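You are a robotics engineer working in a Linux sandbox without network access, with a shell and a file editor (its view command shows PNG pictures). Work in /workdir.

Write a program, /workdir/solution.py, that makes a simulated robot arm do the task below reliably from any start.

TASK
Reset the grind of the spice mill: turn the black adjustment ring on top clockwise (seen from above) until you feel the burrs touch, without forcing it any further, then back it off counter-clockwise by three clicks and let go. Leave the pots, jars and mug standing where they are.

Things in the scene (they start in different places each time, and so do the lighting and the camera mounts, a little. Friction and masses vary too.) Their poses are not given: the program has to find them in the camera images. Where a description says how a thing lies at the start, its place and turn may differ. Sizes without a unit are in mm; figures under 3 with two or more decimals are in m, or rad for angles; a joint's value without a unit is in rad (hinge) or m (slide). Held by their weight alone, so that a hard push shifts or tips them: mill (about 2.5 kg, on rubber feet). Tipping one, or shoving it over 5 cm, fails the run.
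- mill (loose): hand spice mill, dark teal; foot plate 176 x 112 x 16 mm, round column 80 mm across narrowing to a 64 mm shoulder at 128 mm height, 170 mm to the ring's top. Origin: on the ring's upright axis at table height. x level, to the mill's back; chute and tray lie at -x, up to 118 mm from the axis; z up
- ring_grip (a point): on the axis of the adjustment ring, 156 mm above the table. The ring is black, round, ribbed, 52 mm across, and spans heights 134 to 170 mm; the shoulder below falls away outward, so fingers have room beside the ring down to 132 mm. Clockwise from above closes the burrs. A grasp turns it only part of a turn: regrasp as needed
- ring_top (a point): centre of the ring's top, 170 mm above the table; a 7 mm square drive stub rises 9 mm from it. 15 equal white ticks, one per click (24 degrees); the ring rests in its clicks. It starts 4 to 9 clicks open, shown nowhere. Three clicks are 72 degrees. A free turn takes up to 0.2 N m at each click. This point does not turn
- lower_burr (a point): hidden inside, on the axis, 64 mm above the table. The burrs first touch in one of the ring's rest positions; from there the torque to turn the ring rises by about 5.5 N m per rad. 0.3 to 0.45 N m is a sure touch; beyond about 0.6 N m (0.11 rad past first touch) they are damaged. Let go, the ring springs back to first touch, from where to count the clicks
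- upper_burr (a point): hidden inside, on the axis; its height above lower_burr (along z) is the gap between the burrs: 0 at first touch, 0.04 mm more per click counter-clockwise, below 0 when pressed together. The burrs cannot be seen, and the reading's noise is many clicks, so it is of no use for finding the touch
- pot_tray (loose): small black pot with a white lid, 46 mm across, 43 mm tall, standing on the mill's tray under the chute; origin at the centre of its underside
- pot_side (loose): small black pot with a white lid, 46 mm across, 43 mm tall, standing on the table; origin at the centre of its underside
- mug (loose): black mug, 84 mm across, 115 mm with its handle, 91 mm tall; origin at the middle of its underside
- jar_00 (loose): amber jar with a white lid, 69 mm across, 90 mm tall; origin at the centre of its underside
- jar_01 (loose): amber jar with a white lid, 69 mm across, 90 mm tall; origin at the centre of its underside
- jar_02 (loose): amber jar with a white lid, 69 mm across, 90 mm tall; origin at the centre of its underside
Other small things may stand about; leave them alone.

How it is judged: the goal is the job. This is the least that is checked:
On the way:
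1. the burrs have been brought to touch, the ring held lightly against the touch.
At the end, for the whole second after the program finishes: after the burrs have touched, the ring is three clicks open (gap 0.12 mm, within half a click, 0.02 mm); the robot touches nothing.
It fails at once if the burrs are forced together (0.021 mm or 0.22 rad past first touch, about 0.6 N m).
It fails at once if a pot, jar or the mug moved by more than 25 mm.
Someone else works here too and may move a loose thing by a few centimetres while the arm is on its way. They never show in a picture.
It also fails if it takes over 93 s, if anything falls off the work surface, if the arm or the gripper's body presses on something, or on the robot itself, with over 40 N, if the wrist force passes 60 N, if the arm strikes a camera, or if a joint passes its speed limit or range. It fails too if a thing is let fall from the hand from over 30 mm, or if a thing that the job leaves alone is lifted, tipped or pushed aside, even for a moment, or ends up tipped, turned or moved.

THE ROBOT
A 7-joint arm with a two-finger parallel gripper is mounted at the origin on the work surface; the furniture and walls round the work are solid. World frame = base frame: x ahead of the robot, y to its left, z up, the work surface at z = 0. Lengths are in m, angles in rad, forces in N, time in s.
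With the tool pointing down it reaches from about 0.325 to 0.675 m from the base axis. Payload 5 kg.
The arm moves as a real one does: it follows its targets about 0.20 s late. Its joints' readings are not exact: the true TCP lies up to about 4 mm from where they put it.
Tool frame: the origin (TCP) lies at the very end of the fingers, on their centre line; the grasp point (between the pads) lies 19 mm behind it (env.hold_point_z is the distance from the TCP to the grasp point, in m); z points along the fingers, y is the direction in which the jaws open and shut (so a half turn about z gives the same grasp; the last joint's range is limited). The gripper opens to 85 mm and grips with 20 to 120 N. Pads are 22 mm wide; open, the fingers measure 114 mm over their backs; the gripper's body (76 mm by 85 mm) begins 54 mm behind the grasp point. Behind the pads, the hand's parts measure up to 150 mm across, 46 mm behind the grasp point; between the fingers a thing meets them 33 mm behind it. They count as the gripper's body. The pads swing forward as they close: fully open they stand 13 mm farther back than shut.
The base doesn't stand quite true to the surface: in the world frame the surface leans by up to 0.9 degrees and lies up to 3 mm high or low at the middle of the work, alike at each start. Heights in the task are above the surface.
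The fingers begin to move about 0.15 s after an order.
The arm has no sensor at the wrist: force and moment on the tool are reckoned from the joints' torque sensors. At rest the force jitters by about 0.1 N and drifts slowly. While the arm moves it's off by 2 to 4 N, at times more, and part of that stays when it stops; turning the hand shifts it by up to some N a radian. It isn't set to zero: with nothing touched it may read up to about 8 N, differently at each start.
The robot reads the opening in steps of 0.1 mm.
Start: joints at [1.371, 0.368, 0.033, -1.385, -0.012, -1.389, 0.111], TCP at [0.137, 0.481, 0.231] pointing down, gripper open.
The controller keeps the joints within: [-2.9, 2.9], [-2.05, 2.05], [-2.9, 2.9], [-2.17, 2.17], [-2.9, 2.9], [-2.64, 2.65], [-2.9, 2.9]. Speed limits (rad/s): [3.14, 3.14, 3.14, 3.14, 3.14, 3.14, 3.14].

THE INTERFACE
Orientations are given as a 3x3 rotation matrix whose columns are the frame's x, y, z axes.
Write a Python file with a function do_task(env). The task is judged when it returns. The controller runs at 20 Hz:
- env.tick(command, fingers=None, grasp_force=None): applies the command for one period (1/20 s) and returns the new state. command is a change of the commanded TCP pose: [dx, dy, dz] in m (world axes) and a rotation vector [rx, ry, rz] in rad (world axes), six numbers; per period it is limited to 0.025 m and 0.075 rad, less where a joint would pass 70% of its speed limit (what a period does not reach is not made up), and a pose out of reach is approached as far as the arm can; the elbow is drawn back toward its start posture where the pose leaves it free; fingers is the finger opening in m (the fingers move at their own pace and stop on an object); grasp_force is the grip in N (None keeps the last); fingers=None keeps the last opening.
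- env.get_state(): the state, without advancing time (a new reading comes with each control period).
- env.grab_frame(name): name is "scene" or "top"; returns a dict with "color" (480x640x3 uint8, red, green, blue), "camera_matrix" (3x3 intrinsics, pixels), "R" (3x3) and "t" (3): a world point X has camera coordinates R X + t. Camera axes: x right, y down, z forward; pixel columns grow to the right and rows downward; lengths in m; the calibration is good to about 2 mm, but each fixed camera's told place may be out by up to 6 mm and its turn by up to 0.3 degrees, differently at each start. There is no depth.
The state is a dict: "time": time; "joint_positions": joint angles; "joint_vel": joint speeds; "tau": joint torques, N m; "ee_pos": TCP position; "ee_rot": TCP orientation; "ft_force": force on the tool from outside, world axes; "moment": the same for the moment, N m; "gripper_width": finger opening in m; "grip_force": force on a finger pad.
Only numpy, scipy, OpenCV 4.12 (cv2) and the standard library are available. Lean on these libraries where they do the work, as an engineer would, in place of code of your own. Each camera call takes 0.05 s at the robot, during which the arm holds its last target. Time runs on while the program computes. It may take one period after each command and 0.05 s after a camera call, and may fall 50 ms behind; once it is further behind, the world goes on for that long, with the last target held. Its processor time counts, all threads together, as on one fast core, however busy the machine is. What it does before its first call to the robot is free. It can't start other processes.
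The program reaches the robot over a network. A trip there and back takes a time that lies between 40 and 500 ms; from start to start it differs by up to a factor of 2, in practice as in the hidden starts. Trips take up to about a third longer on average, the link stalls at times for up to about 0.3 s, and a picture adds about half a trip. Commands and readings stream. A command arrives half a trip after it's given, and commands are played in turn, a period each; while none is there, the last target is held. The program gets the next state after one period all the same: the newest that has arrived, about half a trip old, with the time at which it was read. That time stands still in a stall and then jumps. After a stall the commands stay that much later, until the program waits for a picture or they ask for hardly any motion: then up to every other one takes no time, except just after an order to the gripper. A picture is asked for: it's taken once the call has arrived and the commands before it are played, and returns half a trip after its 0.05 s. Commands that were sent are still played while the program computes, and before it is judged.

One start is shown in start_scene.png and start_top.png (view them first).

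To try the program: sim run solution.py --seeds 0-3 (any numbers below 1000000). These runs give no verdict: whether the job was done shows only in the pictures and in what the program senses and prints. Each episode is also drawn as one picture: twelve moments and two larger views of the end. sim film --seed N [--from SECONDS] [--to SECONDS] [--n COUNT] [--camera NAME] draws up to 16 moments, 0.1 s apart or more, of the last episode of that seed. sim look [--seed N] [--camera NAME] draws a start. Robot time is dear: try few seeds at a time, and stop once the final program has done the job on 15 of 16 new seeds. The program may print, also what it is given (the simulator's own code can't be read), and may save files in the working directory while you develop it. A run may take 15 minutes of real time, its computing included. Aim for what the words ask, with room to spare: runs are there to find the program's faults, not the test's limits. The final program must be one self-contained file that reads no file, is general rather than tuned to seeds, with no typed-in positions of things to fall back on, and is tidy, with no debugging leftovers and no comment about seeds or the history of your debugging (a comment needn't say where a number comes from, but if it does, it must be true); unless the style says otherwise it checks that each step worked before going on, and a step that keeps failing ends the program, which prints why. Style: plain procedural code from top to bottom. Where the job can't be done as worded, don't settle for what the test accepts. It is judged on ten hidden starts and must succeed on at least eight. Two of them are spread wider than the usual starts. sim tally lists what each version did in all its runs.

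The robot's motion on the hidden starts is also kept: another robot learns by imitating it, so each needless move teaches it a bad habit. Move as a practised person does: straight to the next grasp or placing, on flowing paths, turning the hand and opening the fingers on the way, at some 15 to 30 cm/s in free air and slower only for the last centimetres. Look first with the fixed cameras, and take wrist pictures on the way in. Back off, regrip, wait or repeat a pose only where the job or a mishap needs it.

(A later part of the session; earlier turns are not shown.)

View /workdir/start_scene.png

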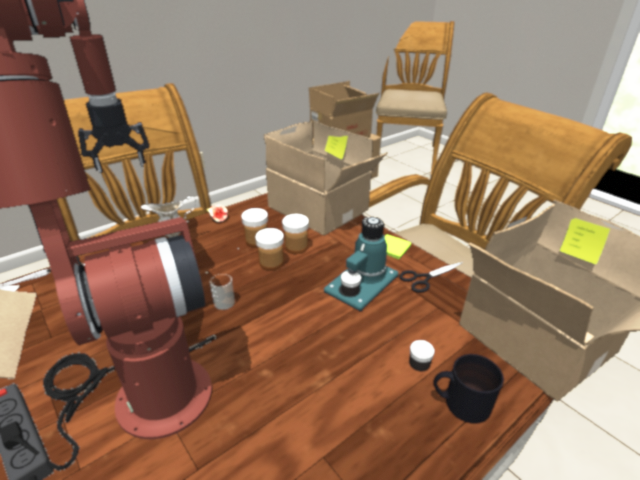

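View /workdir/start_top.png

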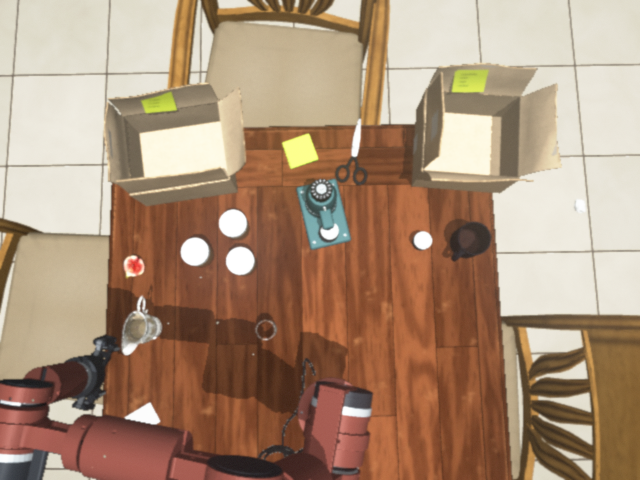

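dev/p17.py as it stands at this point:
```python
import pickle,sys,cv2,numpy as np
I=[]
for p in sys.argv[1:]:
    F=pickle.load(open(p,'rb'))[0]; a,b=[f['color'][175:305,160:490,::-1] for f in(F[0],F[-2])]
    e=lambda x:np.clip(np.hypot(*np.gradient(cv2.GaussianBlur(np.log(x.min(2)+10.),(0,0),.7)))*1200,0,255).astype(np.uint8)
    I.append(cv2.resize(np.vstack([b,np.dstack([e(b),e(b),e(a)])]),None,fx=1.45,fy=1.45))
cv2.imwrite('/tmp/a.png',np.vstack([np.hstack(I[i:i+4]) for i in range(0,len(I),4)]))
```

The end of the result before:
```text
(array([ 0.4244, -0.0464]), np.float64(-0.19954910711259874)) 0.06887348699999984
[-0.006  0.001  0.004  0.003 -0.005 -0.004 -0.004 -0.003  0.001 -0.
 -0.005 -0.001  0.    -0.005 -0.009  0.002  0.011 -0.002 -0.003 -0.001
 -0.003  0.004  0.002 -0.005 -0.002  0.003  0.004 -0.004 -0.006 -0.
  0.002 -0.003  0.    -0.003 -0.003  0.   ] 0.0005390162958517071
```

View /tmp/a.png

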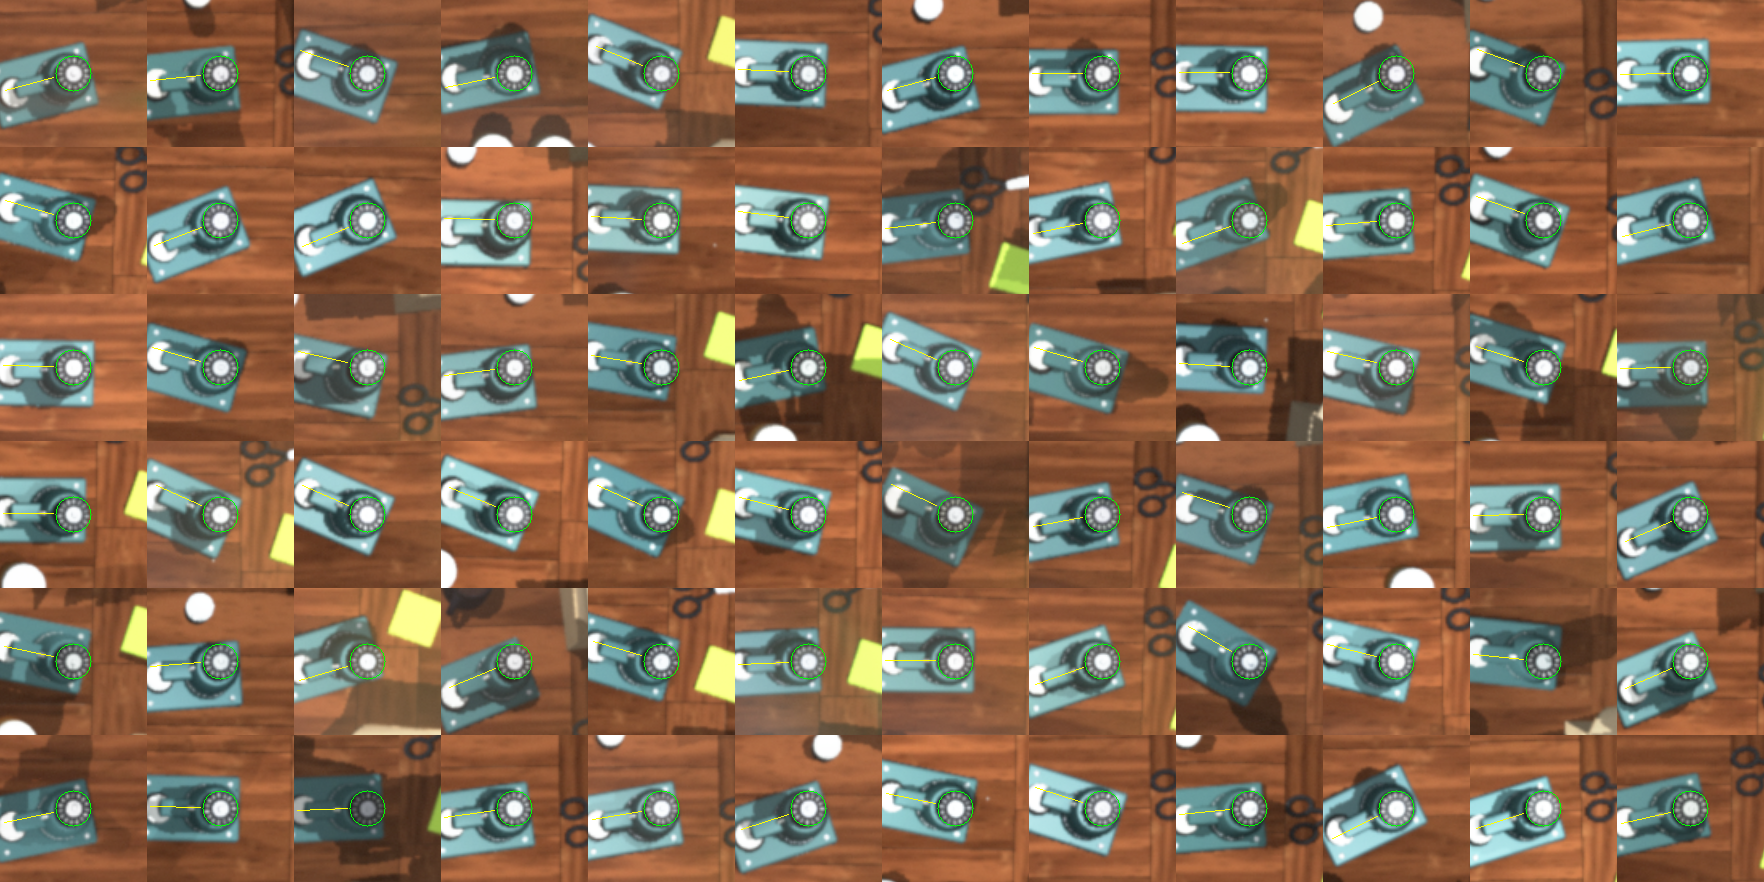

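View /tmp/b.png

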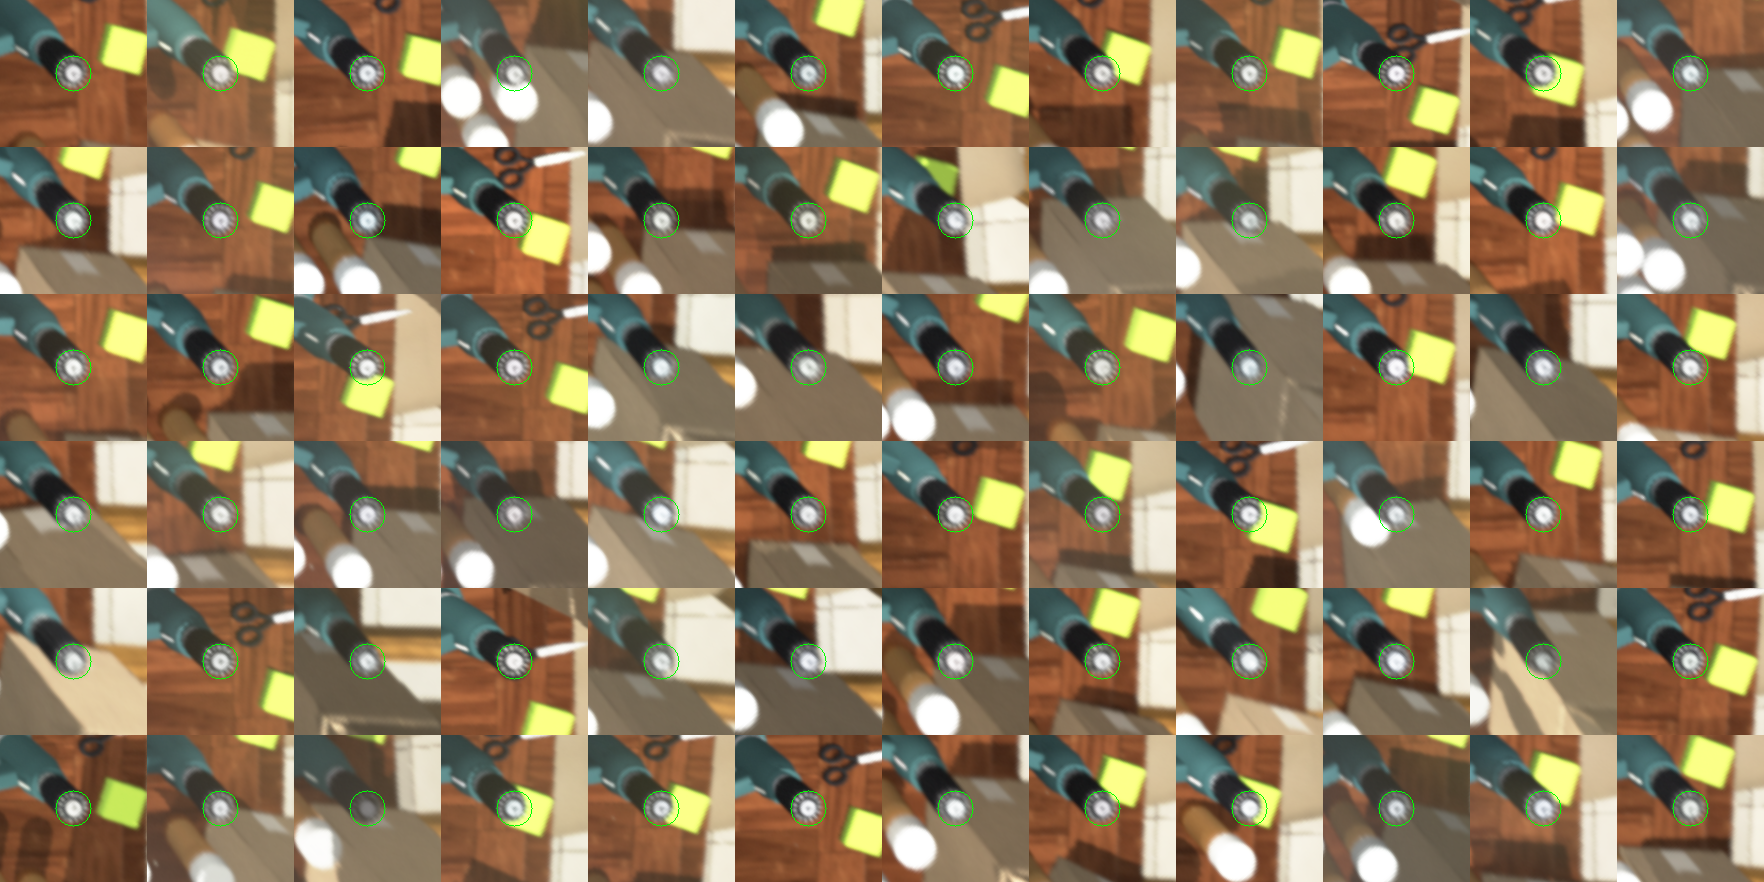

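```bash
cd /workdir; mv dev/runs/* dev/old; cat solution.py dev/wrap.py > dev/t.py; (cat dev/t.py; echo "WIND_UP=1.62") > dev/t2.py; (sim run dev/t.py --seeds 4; sim run dev/t.py --seeds 300; sim run dev/t.py --seeds 304;  sim run dev/t2.py --seeds 307) | grep -v drawn; python3 dev/p16.py dev/runs/* dev/old/64397.pkl | cut -c1-115
```

```text
seed 4: ran (31.06 s, 0.11 s of it while the program computed)
  peaks (forces smoothed over 0.04 s; joint_speed as a share of its limit): {'wrist_N': 29.49, 'joint_speed': 0.3}
  printed:
       click 3.54 depth 0.131 ev -26.6 noise 0.032 rise -0.28+-0.17
       click 4.54 depth 0.130 ev -17.9 noise 0.032 rise -0.03+-0.17
       click 5.54 depth 0.130 ev -16.1 noise 0.032 rise 0.04+-0.16
       click 6.54 depth 0.132 ev -13.5 noise 0.032 rise 0.11+-0.16
       click 7.54 depth 0.132 ev -14.1 noise 0.032 rise 0.11+-0.16
       click 8.54 depth 0.149 ev 25.7 noise 0.032 rise 0.99+-0.14
    The burrs touch after 8.5 clicks.
    Done: the ring is 3 clicks open.
    t 25.7
    52271 ring [ 0.504 -0.073] moved mm [-0.8 -0.4] phase -0.46 -> -0.00 centring [1.  0.8] pics 4
1 run
seed 300: ran (35.66 s, 0.1 s of it while the program computed)
  peaks (forces smoothed over 0.04 s; joint_speed as a share of its limit): {'wrist_N': 31.35, 'joint_speed': 0.31}
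  printed:
       click 3.52 depth 0.133 ev -8.4 noise 0.087 rise -0.33+-0.39
       click 4.52 depth 0.148 ev -5.4 noise 0.087 rise -0.39+-0.35
       click 4.52 depth 0.136 ev -10.0 noise 0.087 rise -0.20+-0.25
       click 5.52 depth 0.147 ev -5.6 noise 0.087 rise -0.25+-0.34
       click 6.52 depth 0.147 ev -5.5 noise 0.087 rise -0.24+-0.34
       click 7.52 depth 0.149 ev -4.6 noise 0.087 rise -0.06+-0.34
       click 7.52 depth 0.140 ev -6.0 noise 0.087 rise 0.10+-0.25
       click 8.52 depth 0.149 ev -0.4 noise 0.087 rise 0.42+-0.34
       click 8.52 depth 0.147 ev -2.0 noise 0.087 rise 0.35+-0.24
       click 8.52 depth 0.146 ev 1.9 noise 0.087 rise 0.55+-0.21
       click 8.52 depth 0.146 ev 3.5 noise 0.087 rise 0.60+-0.19
       click 8.52 depth 0.147 ev 8.9 noise 0.087 rise 0.75+-0.18
    The burrs touch after 8.5 clicks.
    Done: the ring is 3 clicks open.
    t 31.1
    56930 ring [ 0.424 -0.046] moved mm [0. 0.] phase -0.48 -> -0.01 centring [-1.4 -1.4] pics 4
1 run
seed 304: ran (23.45 s, 0.16 s of it while the program computed)
  peaks (forces smoothed over 0.04 s; joint_speed as a share of its limit): {'wrist_N': 27.27, 'joint_speed': 0.3}
  printed:
       click 4.21 depth 0.132 ev -21.0 noise 0.029 rise -0.06+-0.16
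       click 5.21 depth 0.135 ev -14.8 noise 0.029 rise 0.13+-0.15
       click 6.21 depth 0.131 ev -25.4 noise 0.029 rise -0.13+-0.15
       click 7.21 depth 0.150 ev 25.5 noise 0.029 rise 0.92+-0.13
    The burrs touch after 7.2 clicks.
    Done: the ring is 3 clicks open.
    t 18.8
    33951 ring [0.466 0.046] moved mm [ 0. -2.] phase 0.21 -> -0.01 centring [0. 0.] pics 4
1 run
seed 307: ran (21.76 s, 0.18 s of it while the program computed)
  peaks (forces smoothed over 0.04 s; joint_speed as a share of its limit): {'wrist_N': 24.92, 'joint_speed': 0.32}
  printed:
       click 3.63 depth 0.130 ev -9.0 noise 0.078 rise -0.28+-0.36
       click 4.63 depth 0.146 ev 4.1 noise 0.078 rise 0.90+-0.32
       click 4.63 depth 0.149 ev 12.6 noise 0.078 rise 1.15+-0.23
    The burrs touch after 4.6 clicks.
    Done: the ring is 3 clicks open.
    t 16.9
    38774 ring [0.544 0.089] moved mm [0. 0.] phase -0.37 -> 0.01 centring [1.9 2. ] pics 4
1 run
dev/runs/33951.pkl nz 0.029 slope 2.87+-0.24 det 0.046 fr 0.073 maxd 0.150 T 0.37 held 1.8s Fz -11 28 q7 1.72 lids 
dev/runs/38774.pkl nz 0.078 slope 2.36+-0.49 det 0.055 fr 0.030 maxd 0.149 T 0.29 held 2.7s Fz -7 22 q7 0.54 lids m
dev/runs/52271.pkl nz 0.032 slope 3.15+-0.26 det 0.046 fr 0.033 maxd 0.150 T 0.39 held 2.0s Fz -13 31 q7 2.30 lids 
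dev/runs/56930.pkl nz 0.087 slope 2.38+-0.34 det 0.056 fr 0.037 maxd 0.150 T 0.30 held 5.9s Fz -8 30 q7 2.32 lids m
dev/old/64397.pkl nz 0.133 slope 2.02+-0.44 det 0.051 fr 0.036 maxd 0.147 T 0.25 held 9.9s Fz -11 32 q7 1.25 lids m
[-0.14  -0.08  -0.04  -0.015  0.     0.015  0.04   0.08   0.12   0.16 ]
[-0.005 -0.008 -0.017 -0.038  0.001  0.04   0.042  0.02   0.015  0.005]
[0.02  0.04  0.07  0.1   0.125 0.15 ]
[0.007 0.048 0.112 0.189 0.267 0.344 0.038]
[0.012 0.013 0.015 0.016 0.017 0.019 0.003]
```

```bash
cd /workdir; mv dev/runs/* dev/old; md5sum solution.py; sim run dev/t.py --seeds 500-507 > dev/final1.txt; if ! grep -qE "Stopped|stopped" dev/final1.txt; then sim run dev/t.py --seeds 508-515 >> dev/final1.txt; fi; grep -v -e drawn -e printed dev/final1.txt | sed 's/peaks (.*): //'; python3 dev/p16.py dev/runs/* | cut -c1-110; python3 dev/p17.py dev/runs/*
```

```text
c936441344e8892a88a92f46d100b285  solution.py
seed 500: ran (28.02 s, 0.14 s of it while the program computed)
  {'wrist_N': 26.69, 'joint_speed': 0.3}
       click 4.02 depth 0.147 ev -5.6 noise 0.084 rise -0.42+-0.34
       click 5.02 depth 0.148 ev -1.1 noise 0.084 rise 0.35+-0.34
       click 5.02 depth 0.145 ev -5.5 noise 0.084 rise 0.15+-0.24
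       click 6.02 depth 0.148 ev -5.3 noise 0.084 rise -0.09+-0.33
       click 6.02 depth 0.135 ev -10.6 noise 0.084 rise -0.14+-0.24
       click 7.02 depth 0.132 ev 5.1 noise 0.084 rise 1.21+-0.36
       click 7.02 depth 0.141 ev 10.9 noise 0.084 rise 1.13+-0.24
    The burrs touch after 7.0 clicks.
    Done: the ring is 3 clicks open.
    t 23.3
    33159 ring [0.508 0.003] moved mm [0.4 0. ] phase 0.02 -> -0.00 centring [-1.6 -1.5] pics 4
seed 501: ran (20.18 s, 0.19 s of it while the program computed)
  {'wrist_N': 22.44, 'joint_speed': 0.3}
       click 3.46 depth 0.131 ev -13.5 noise 0.045 rise -0.00+-0.22
       click 4.46 depth 0.134 ev 14.7 noise 0.045 rise 1.19+-0.21
    The burrs touch after 4.5 clicks.
    Done: the ring is 3 clicks open.
    t 15.2
    66570 ring [0.541 0.027] moved mm [0.  0.4] phase 0.46 -> -0.01 centring [-1.9 -1.8] pics 4
seed 502: ran (25.22 s, 0.14 s of it while the program computed)
  {'wrist_N': 23.74, 'joint_speed': 0.31}
       click 3.35 depth 0.130 ev -13.4 noise 0.053 rise -0.35+-0.26
       click 4.35 depth 0.131 ev -7.4 noise 0.053 rise -0.01+-0.25
       click 5.35 depth 0.147 ev 1.0 noise 0.053 rise 0.52+-0.23
       click 5.35 depth 0.150 ev 11.2 noise 0.053 rise 0.77+-0.16
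    The burrs touch after 5.3 clicks.
    Done: the ring is 3 clicks open.
    t 20.4
    50186 ring [0.54 0.09] moved mm [ 0.8 -0.8] phase 0.35 -> -0.01 centring [-2.6 -2.8] pics 4
seed 503: ran (25.05 s, 0.18 s of it while the program computed)
  {'wrist_N': 26.18, 'joint_speed': 0.3}
       click 4.23 depth 0.135 ev -9.6 noise 0.056 rise -0.21+-0.26
       click 5.23 depth 0.140 ev -5.9 noise 0.056 rise 0.11+-0.25
       click 6.23 depth 0.136 ev -10.4 noise 0.056 rise -0.46+-0.25
       click 7.23 depth 0.149 ev 9.6 noise 0.056 rise 0.98+-0.23
    The burrs touch after 7.2 clicks.
    Done: the ring is 3 clicks open.
    t 19.7
    62719 ring [ 0.496 -0.126] moved mm [0. 0.] phase 0.23 -> 0.00 centring [-0.9 -0.6] pics 4
seed 504: ran (21.37 s, 0.1 s of it while the program computed)
  {'wrist_N': 26.6, 'joint_speed': 0.31}
       click 3.99 depth 0.133 ev -6.4 noise 0.059 rise -0.02+-0.28
       click 4.99 depth 0.147 ev 6.5 noise 0.059 rise 0.86+-0.24
    The burrs touch after 5.0 clicks.
    Done: the ring is 3 clicks open.
    t 16.1
    40989 ring [ 0.432 -0.172] moved mm [0. 0.] phase -0.01 -> 0.00 centring [-3.9 -2.9] pics 4
seed 505: ran (22.05 s, 0.07 s of it while the program computed)
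  {'wrist_N': 28.47, 'joint_speed': 0.31}
       click 3.99 depth 0.131 ev -6.0 noise 0.073 rise -0.34+-0.33
       click 4.99 depth 0.134 ev -6.3 noise 0.073 rise -0.51+-0.32
       click 5.99 depth 0.122 ev 5.4 noise 0.073 rise 1.30+-0.35
       click 5.99 depth 0.138 ev 11.2 noise 0.073 rise 1.08+-0.23
    The burrs touch after 6.0 clicks.
    Done: the ring is 3 clicks open.
    t 17.7
    29230 ring [0.438 0.082] moved mm [0. 0.] phase -0.01 -> -0.01 centring [0. 0.] pics 4
seed 506: ran (42.92 s, 0.11 s of it while the program computed)
  {'wrist_N': 32.25, 'joint_speed': 0.31}
       click 4.01 depth 0.148 ev -2.6 noise 0.129 rise -0.38+-0.50
       click 4.01 depth 0.148 ev -5.4 noise 0.129 rise -0.51+-0.35
       click 4.01 depth 0.133 ev -7.4 noise 0.129 rise -0.52+-0.30
       click 5.01 depth 0.150 ev -2.9 noise 0.129 rise -0.80+-0.47
       click 5.01 depth 0.140 ev -5.6 noise 0.129 rise -0.53+-0.34
       click 6.01 depth 0.151 ev -1.1 noise 0.129 rise 0.22+-0.47
       click 6.01 depth 0.149 ev -3.4 noise 0.129 rise 0.10+-0.33
       click 6.01 depth 0.148 ev -4.0 noise 0.129 rise 0.16+-0.28
       click 6.01 depth 0.139 ev -5.7 noise 0.129 rise 0.09+-0.26
       click 7.01 depth 0.151 ev -3.1 noise 0.129 rise -1.07+-0.46
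       click 7.01 depth 0.134 ev -5.6 noise 0.129 rise -0.61+-0.34
       click 8.01 depth 0.091 ev 1.2 noise 0.129 rise 2.06+-0.74
       click 8.01 depth 0.143 ev 4.0 noise 0.129 rise 1.06+-0.39
       click 8.01 depth 0.146 ev 5.3 noise 0.129 rise 0.98+-0.31
       click 8.01 depth 0.150 ev 5.4 noise 0.129 rise 0.85+-0.27
       click 8.01 depth 0.149 ev 4.9 noise 0.129 rise 0.76+-0.24
       click 8.01 depth 0.150 ev 6.9 noise 0.129 rise 0.82+-0.23
    The burrs touch after 8.0 clicks.
    Done: the ring is 3 clicks open.
    t 38.4
    16370 ring [0.486 0.088] moved mm [0.8 0.4] phase 0.01 -> 0.00 centring [-0.6 -0.7] pics 4
seed 507: ran (23.67 s, 0.15 s of it while the program computed)
  {'wrist_N': 32.06, 'joint_speed': 0.31}
       click 3.98 depth 0.135 ev -7.1 noise 0.067 rise -0.28+-0.30
       click 4.98 depth 0.135 ev -7.3 noise 0.067 rise -0.19+-0.30
       click 5.98 depth 0.132 ev 5.5 noise 0.067 rise 0.97+-0.30
       click 5.98 depth 0.151 ev 10.5 noise 0.067 rise 0.89+-0.20
    The burrs touch after 6.0 clicks.
    Done: the ring is 3 clicks open.
    t 19.0
    45112 ring [ 0.418 -0.043] moved mm [0.4 0. ] phase -0.02 -> -0.00 centring [-3.1 -3.2] pics 4
8 run
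seed 508: ran (21.17 s, 0.14 s of it while the program computed)
  {'wrist_N': 20.33, 'joint_speed': 0.3}
       click 3.75 depth 0.135 ev -11.9 noise 0.062 rise -0.18+-0.29
       click 4.75 depth 0.134 ev 8.3 noise 0.062 rise 1.25+-0.28
    The burrs touch after 4.8 clicks.
    Done: the ring is 3 clicks open.
    t 16.0
    54242 ring [ 0.524 -0.04 ] moved mm [-0.8 -0.8] phase -0.25 -> 0.02 centring [0.9 0.7] pics 4
seed 509: ran (41.83 s, 0.17 s of it while the program computed)
  {'wrist_N': 34.39, 'joint_speed': 0.3}
       click 3.44 depth 0.148 ev -5.8 noise 0.141 rise -0.07+-0.55
       click 4.44 depth 0.149 ev -0.9 noise 0.141 rise 0.22+-0.53
       click 4.44 depth 0.150 ev -4.0 noise 0.141 rise -0.07+-0.37
       click 4.44 depth 0.133 ev -6.6 noise 0.141 rise -0.31+-0.31
       click 5.44 depth 0.150 ev -2.5 noise 0.141 rise -0.36+-0.51
       click 5.44 depth 0.149 ev -3.4 noise 0.141 rise 0.03+-0.36
       click 5.44 depth 0.149 ev -4.1 noise 0.141 rise 0.10+-0.30
       click 5.44 depth 0.149 ev -2.9 noise 0.141 rise 0.25+-0.27
       click 5.44 depth 0.148 ev -3.4 noise 0.141 rise 0.26+-0.25
       click 5.44 depth 0.148 ev -4.8 noise 0.141 rise 0.21+-0.23
       click 5.44 depth 0.148 ev -5.2 noise 0.141 rise 0.21+-0.22
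       click 5.44 depth 0.140 ev -6.0 noise 0.141 rise 0.19+-0.21
       click 6.44 depth 0.149 ev 1.5 noise 0.141 rise 0.84+-0.49
       click 6.44 depth 0.147 ev 3.3 noise 0.141 rise 0.90+-0.36
       click 6.44 depth 0.148 ev 3.5 noise 0.141 rise 0.78+-0.30
       click 6.44 depth 0.150 ev 7.8 noise 0.141 rise 1.01+-0.26
    The burrs touch after 6.4 clicks.
    Done: the ring is 3 clicks open.
    t 37.1
    31854 ring [0.482 0.023] moved mm [3.2 2.8] phase 0.44 -> -0.04 centring [0. 0.] pics 4
seed 510: ran (28.48 s, 0.17 s of it while the program computed)
  {'wrist_N': 35.4, 'joint_speed': 0.31}
       click 4.18 depth 0.131 ev -6.2 noise 0.070 rise -0.26+-0.32
       click 5.18 depth 0.148 ev -1.6 noise 0.070 rise 0.34+-0.28
       click 5.18 depth 0.148 ev -4.5 noise 0.070 rise 0.28+-0.21
       click 5.18 depth 0.134 ev -6.7 noise 0.070 rise 0.25+-0.18
       click 6.18 depth 0.093 ev 3.8 noise 0.070 rise 1.45+-0.41
       click 6.18 depth 0.147 ev 4.7 noise 0.070 rise 0.70+-0.22
       click 6.18 depth 0.149 ev 11.1 noise 0.070 rise 0.81+-0.18
    The burrs touch after 6.2 clicks.
    Done: the ring is 3 clicks open.
    t 23.6
    68799 ring [ 0.464 -0.057] moved mm [0. 0.] phase 0.18 -> -0.00 centring [-1.4 -1.2] pics 4
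seed 511: ran (24.77 s, 0.16 s of it while the program computed)
  {'wrist_N': 28.13, 'joint_speed': 0.31}
       click 3.43 depth 0.131 ev -18.5 noise 0.037 rise -0.05+-0.19
       click 4.43 depth 0.133 ev -12.0 noise 0.037 rise 0.07+-0.18
       click 5.43 depth 0.134 ev -11.7 noise 0.037 rise 0.09+-0.18
       click 6.43 depth 0.147 ev 3.8 noise 0.037 rise 0.57+-0.16
       click 6.43 depth 0.151 ev 19.5 noise 0.037 rise 0.76+-0.12
    The burrs touch after 6.4 clicks.
    Done: the ring is 3 clicks open.
    t 20.2
    38709 ring [0.495 0.092] moved mm [-0.4 -1.6] phase 0.43 -> -0.00 centring [1.  1.1] pics 4
seed 512: ran (25.4 s, 0.11 s of it while the program computed)
  {'wrist_N': 28.52, 'joint_speed': 0.33}
       click 3.66 depth 0.132 ev -25.7 noise 0.025 rise 0.03+-0.14
       click 4.66 depth 0.135 ev -31.9 noise 0.025 rise -0.10+-0.13
       click 5.66 depth 0.131 ev -24.0 noise 0.025 rise 0.04+-0.13
       click 6.66 depth 0.132 ev -34.3 noise 0.025 rise -0.13+-0.13
       click 7.66 depth 0.131 ev -25.2 noise 0.025 rise 0.03+-0.13
       click 8.66 depth 0.150 ev 28.8 noise 0.025 rise 0.85+-0.11
    The burrs touch after 8.7 clicks.
    Done: the ring is 3 clicks open.
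    t 21.1
    48319 ring [0.468 0.138] moved mm [-0.4  0. ] phase -0.34 -> -0.01 centring [1.5 1.9] pics 4
seed 513: ran (24.36 s, 0.09 s of it while the program computed)
  {'wrist_N': 27.32, 'joint_speed': 0.3}
       click 3.39 depth 0.131 ev -6.4 noise 0.108 rise -0.07+-0.48
       click 4.39 depth 0.148 ev -3.5 noise 0.108 rise -0.14+-0.42
       click 4.39 depth 0.133 ev -6.4 noise 0.108 rise -0.13+-0.31
       click 5.39 depth 0.134 ev 3.2 noise 0.108 rise 1.28+-0.45
       click 5.39 depth 0.142 ev 6.6 noise 0.108 rise 1.08+-0.30
    The burrs touch after 5.4 clicks.
    Done: the ring is 3 clicks open.
    t 19.6
    60518 ring [0.55 0.08] moved mm [-0.4 -0.8] phase 0.39 -> -0.01 centring [0.8 0.8] pics 4
seed 514: ran (18.82 s, 0.18 s of it while the program computed)
  {'wrist_N': 24.91, 'joint_speed': 0.35}
       click 3.73 depth 0.132 ev -14.6 noise 0.041 rise 0.03+-0.20
       click 4.73 depth 0.142 ev 16.7 noise 0.041 rise 1.07+-0.19
    The burrs touch after 4.7 clicks.
    Done: the ring is 3 clicks open.
    t 14.7
    40067 ring [0.436 0.158] moved mm [0.4 0. ] phase -0.27 -> 0.00 centring [1.7 2.4] pics 4
seed 515: ran (20.66 s, 0.08 s of it while the program computed)
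  {'wrist_N': 27.01, 'joint_speed': 0.3}
       click 3.54 depth 0.136 ev -23.0 noise 0.029 rise 0.01+-0.16
       click 4.54 depth 0.148 ev 20.6 noise 0.029 rise 0.84+-0.13
    The burrs touch after 4.5 clicks.
    Done: the ring is 3 clicks open.
    t 15.6
    67775 ring [ 0.525 -0.068] moved mm [ 0.  -0.4] phase -0.46 -> 0.00 centring [-3.  -2.4] pics 4
8 run
dev/runs/16370.pkl nz 0.129 slope 2.26+-0.48 det 0.078 fr 0.022 maxd 0.150 T 0.28 held 6.0s Fz -12 28 q7 2.10 
dev/runs/29230.pkl nz 0.073 slope 3.12+-0.48 det 0.062 fr 0.039 maxd 0.143 T 0.37 held 2.3s Fz -8 26 q7 1.21 l
dev/runs/31854.pkl nz 0.141 slope 3.15+-0.60 det 0.050 fr 0.021 maxd 0.151 T 0.38 held 4.5s Fz -9 35 q7 1.44 l
dev/runs/33159.pkl nz 0.084 slope 3.71+-0.53 det 0.046 fr 0.019 maxd 0.141 T 0.41 held 2.2s Fz -7 23 q7 1.67 l
dev/runs/38709.pkl nz 0.037 slope 2.52+-0.22 det 0.059 fr 0.058 maxd 0.151 T 0.33 held 2.7s Fz -14 26 q7 1.44 
dev/runs/40067.pkl nz 0.041 slope 3.13+-0.37 det 0.049 fr 0.038 maxd 0.145 T 0.37 held 1.6s Fz -2 26 q7 0.69 l
dev/runs/40989.pkl nz 0.059 slope 2.49+-0.49 det 0.062 fr 0.071 maxd 0.147 T 0.32 held 1.9s Fz -5 22 q7 0.79 l
dev/runs/45112.pkl nz 0.068 slope 2.62+-0.42 det 0.048 fr 0.030 maxd 0.151 T 0.33 held 2.8s Fz -8 30 q7 1.22 l
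dev/runs/48319.pkl nz 0.025 slope 2.58+-0.20 det 0.045 fr 0.063 maxd 0.150 T 0.33 held 1.8s Fz -7 25 q7 2.35 l
dev/runs/50186.pkl nz 0.053 slope 2.65+-0.33 det 0.064 fr 0.034 maxd 0.150 T 0.33 held 3.1s Fz -10 20 q7 0.98 
dev/runs/54242.pkl nz 0.062 slope 3.31+-0.57 det 0.049 fr 0.040 maxd 0.134 T 0.36 held 1.5s Fz -11 19 q7 0.68 
dev/runs/60518.pkl nz 0.108 slope 2.58+-0.70 det 0.047 fr 0.029 maxd 0.144 T 0.30 held 2.4s Fz -11 26 q7 0.99 
dev/runs/62719.pkl nz 0.056 slope 2.49+-0.45 det 0.058 fr 0.055 maxd 0.149 T 0.32 held 1.9s Fz -8 25 q7 1.74 l
dev/runs/66570.pkl nz 0.045 slope 3.28+-0.41 det 0.069 fr 0.057 maxd 0.135 T 0.37 held 1.5s Fz -8 20 q7 0.56 l
dev/runs/67775.pkl nz 0.029 slope 2.75+-0.25 det 0.051 fr 0.066 maxd 0.148 T 0.35 held 1.8s Fz -10 21 q7 0.62 
dev/runs/68799.pkl nz 0.070 slope 3.08+-0.38 det 0.041 fr 0.025 maxd 0.150 T 0.37 held 3.5s Fz -9 33 q7 1.32 l
[-0.14  -0.08  -0.04  -0.015  0.     0.015  0.04   0.08   0.12   0.16 ]
[-0.012 -0.02  -0.024 -0.051  0.014  0.042  0.042  0.024  0.018  0.008]
[0.02  0.04  0.07  0.1   0.125 0.15 ]
[0.005 0.032 0.1   0.186 0.263 0.332 0.035]
[0.009 0.008 0.009 0.01  0.011 0.012 0.002]
```

```bash
cd /workdir; sim run solution.py --seeds 600 | tee /tmp/o; cp $(grep -o '/workdir/pics/.*png' /tmp/o) /tmp/b.png; md5sum solution.py; grep -nE "seed|pickle|open\(|PLATE_SIZE|mill_pixels" solution.py; rm -rf __pycache__; sim tally | tail -8
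```

View /tmp/a.png

View /tmp/b.png

```text
seed 600: ran (21.86 s)
  peaks (forces smoothed over 0.04 s; joint_speed as a share of its limit): {'wrist_N': 33.6, 'joint_speed': 0.31}
  printed:
    The burrs touch after 7.3 clicks.
    Done: the ring is 3 clicks open.
seed 600 drawn, picture: /workdir/pics/film_74_600.png
1 run
c936441344e8892a88a92f46d100b285  solution.py
version 11, dev/t.py: 1 runs, on seeds 15; peak wrist force 28 N, highest fall 0 mm, largest shift of a thing to be left alone 1 mm
version 12, dev/t.py: 1 runs, on seeds 16; peak wrist force 37 N, highest fall 0 mm, largest shift of a thing to be left alone 0 mm
version 13, dev/t.py: 8 runs, on seeds 100-107; peak wrist force 40 N, highest fall 0 mm, largest shift of a thing to be left alone 2 mm
version 14, dev/t.py: 8 runs, on seeds 200-207; peak wrist force 58 N, highest fall 0 mm, largest shift of a thing to be left alone 1 mm
version 15, dev/t.py: 8 runs, on seeds 300-307; peak wrist force 35 N, highest fall 0 mm, largest shift of a thing to be left alone 1 mm
version 16, dev/t.py: 19 runs, on seeds 4,300,304,500-515; peak wrist force 35 N, highest fall 0 mm, largest shift of a thing to be left alone 4 mm
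version 17, dev/t2.py: 1 runs, on seeds 307; peak wrist force 25 N, highest fall 0 mm, largest shift of a thing to be left alone 0 mm
version 18, solution.py as it stands: 1 runs, on seeds 600; peak wrist force 34 N, highest fall 0 mm, largest shift of a thing to be left alone 0 mm
```

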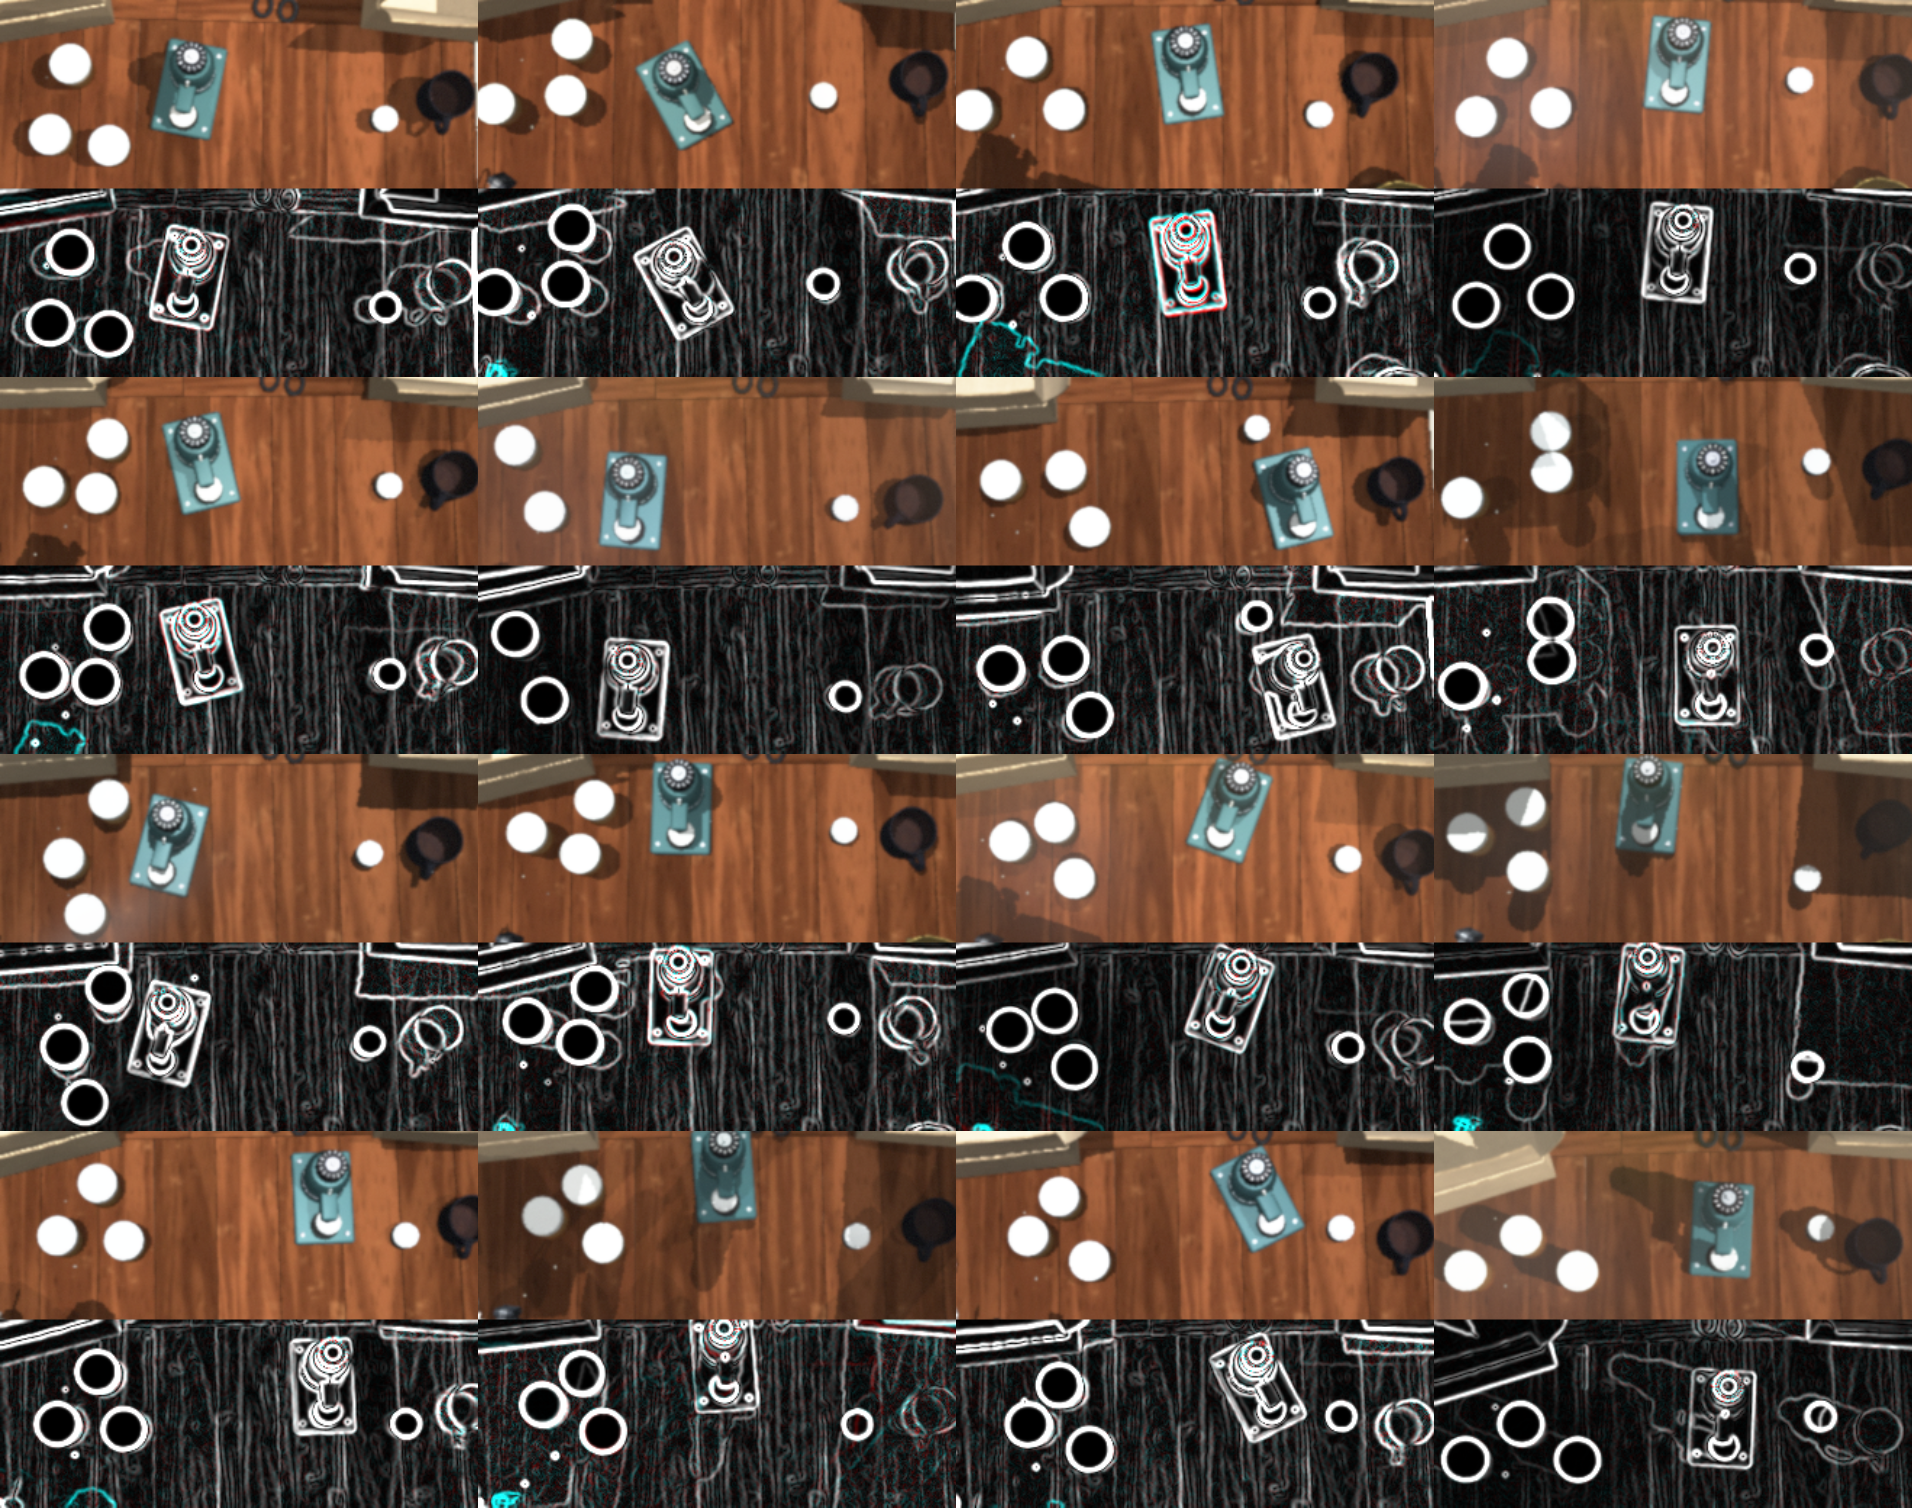

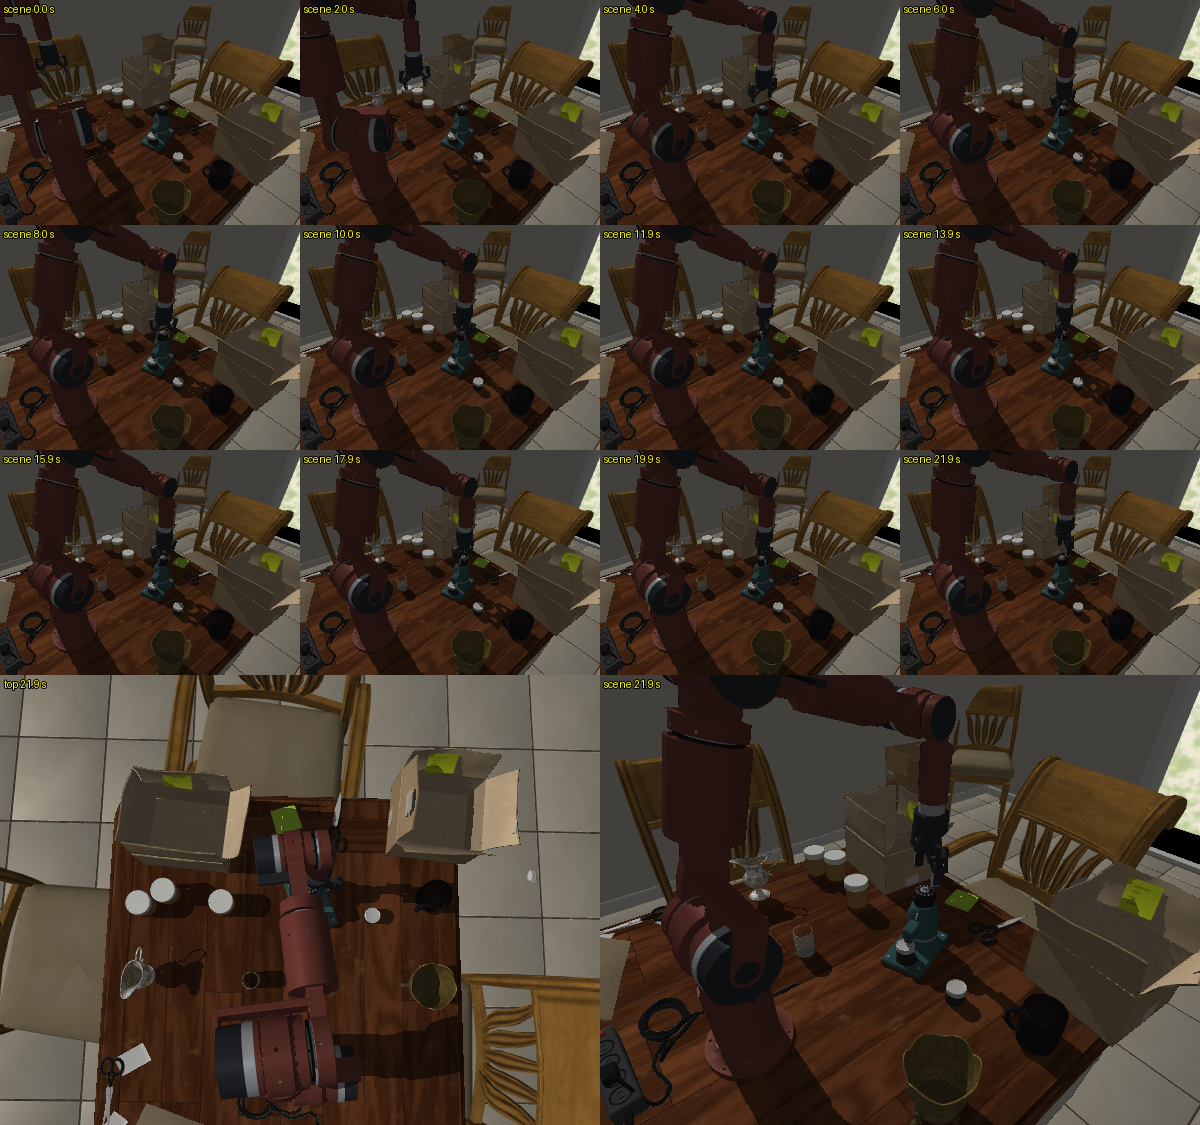

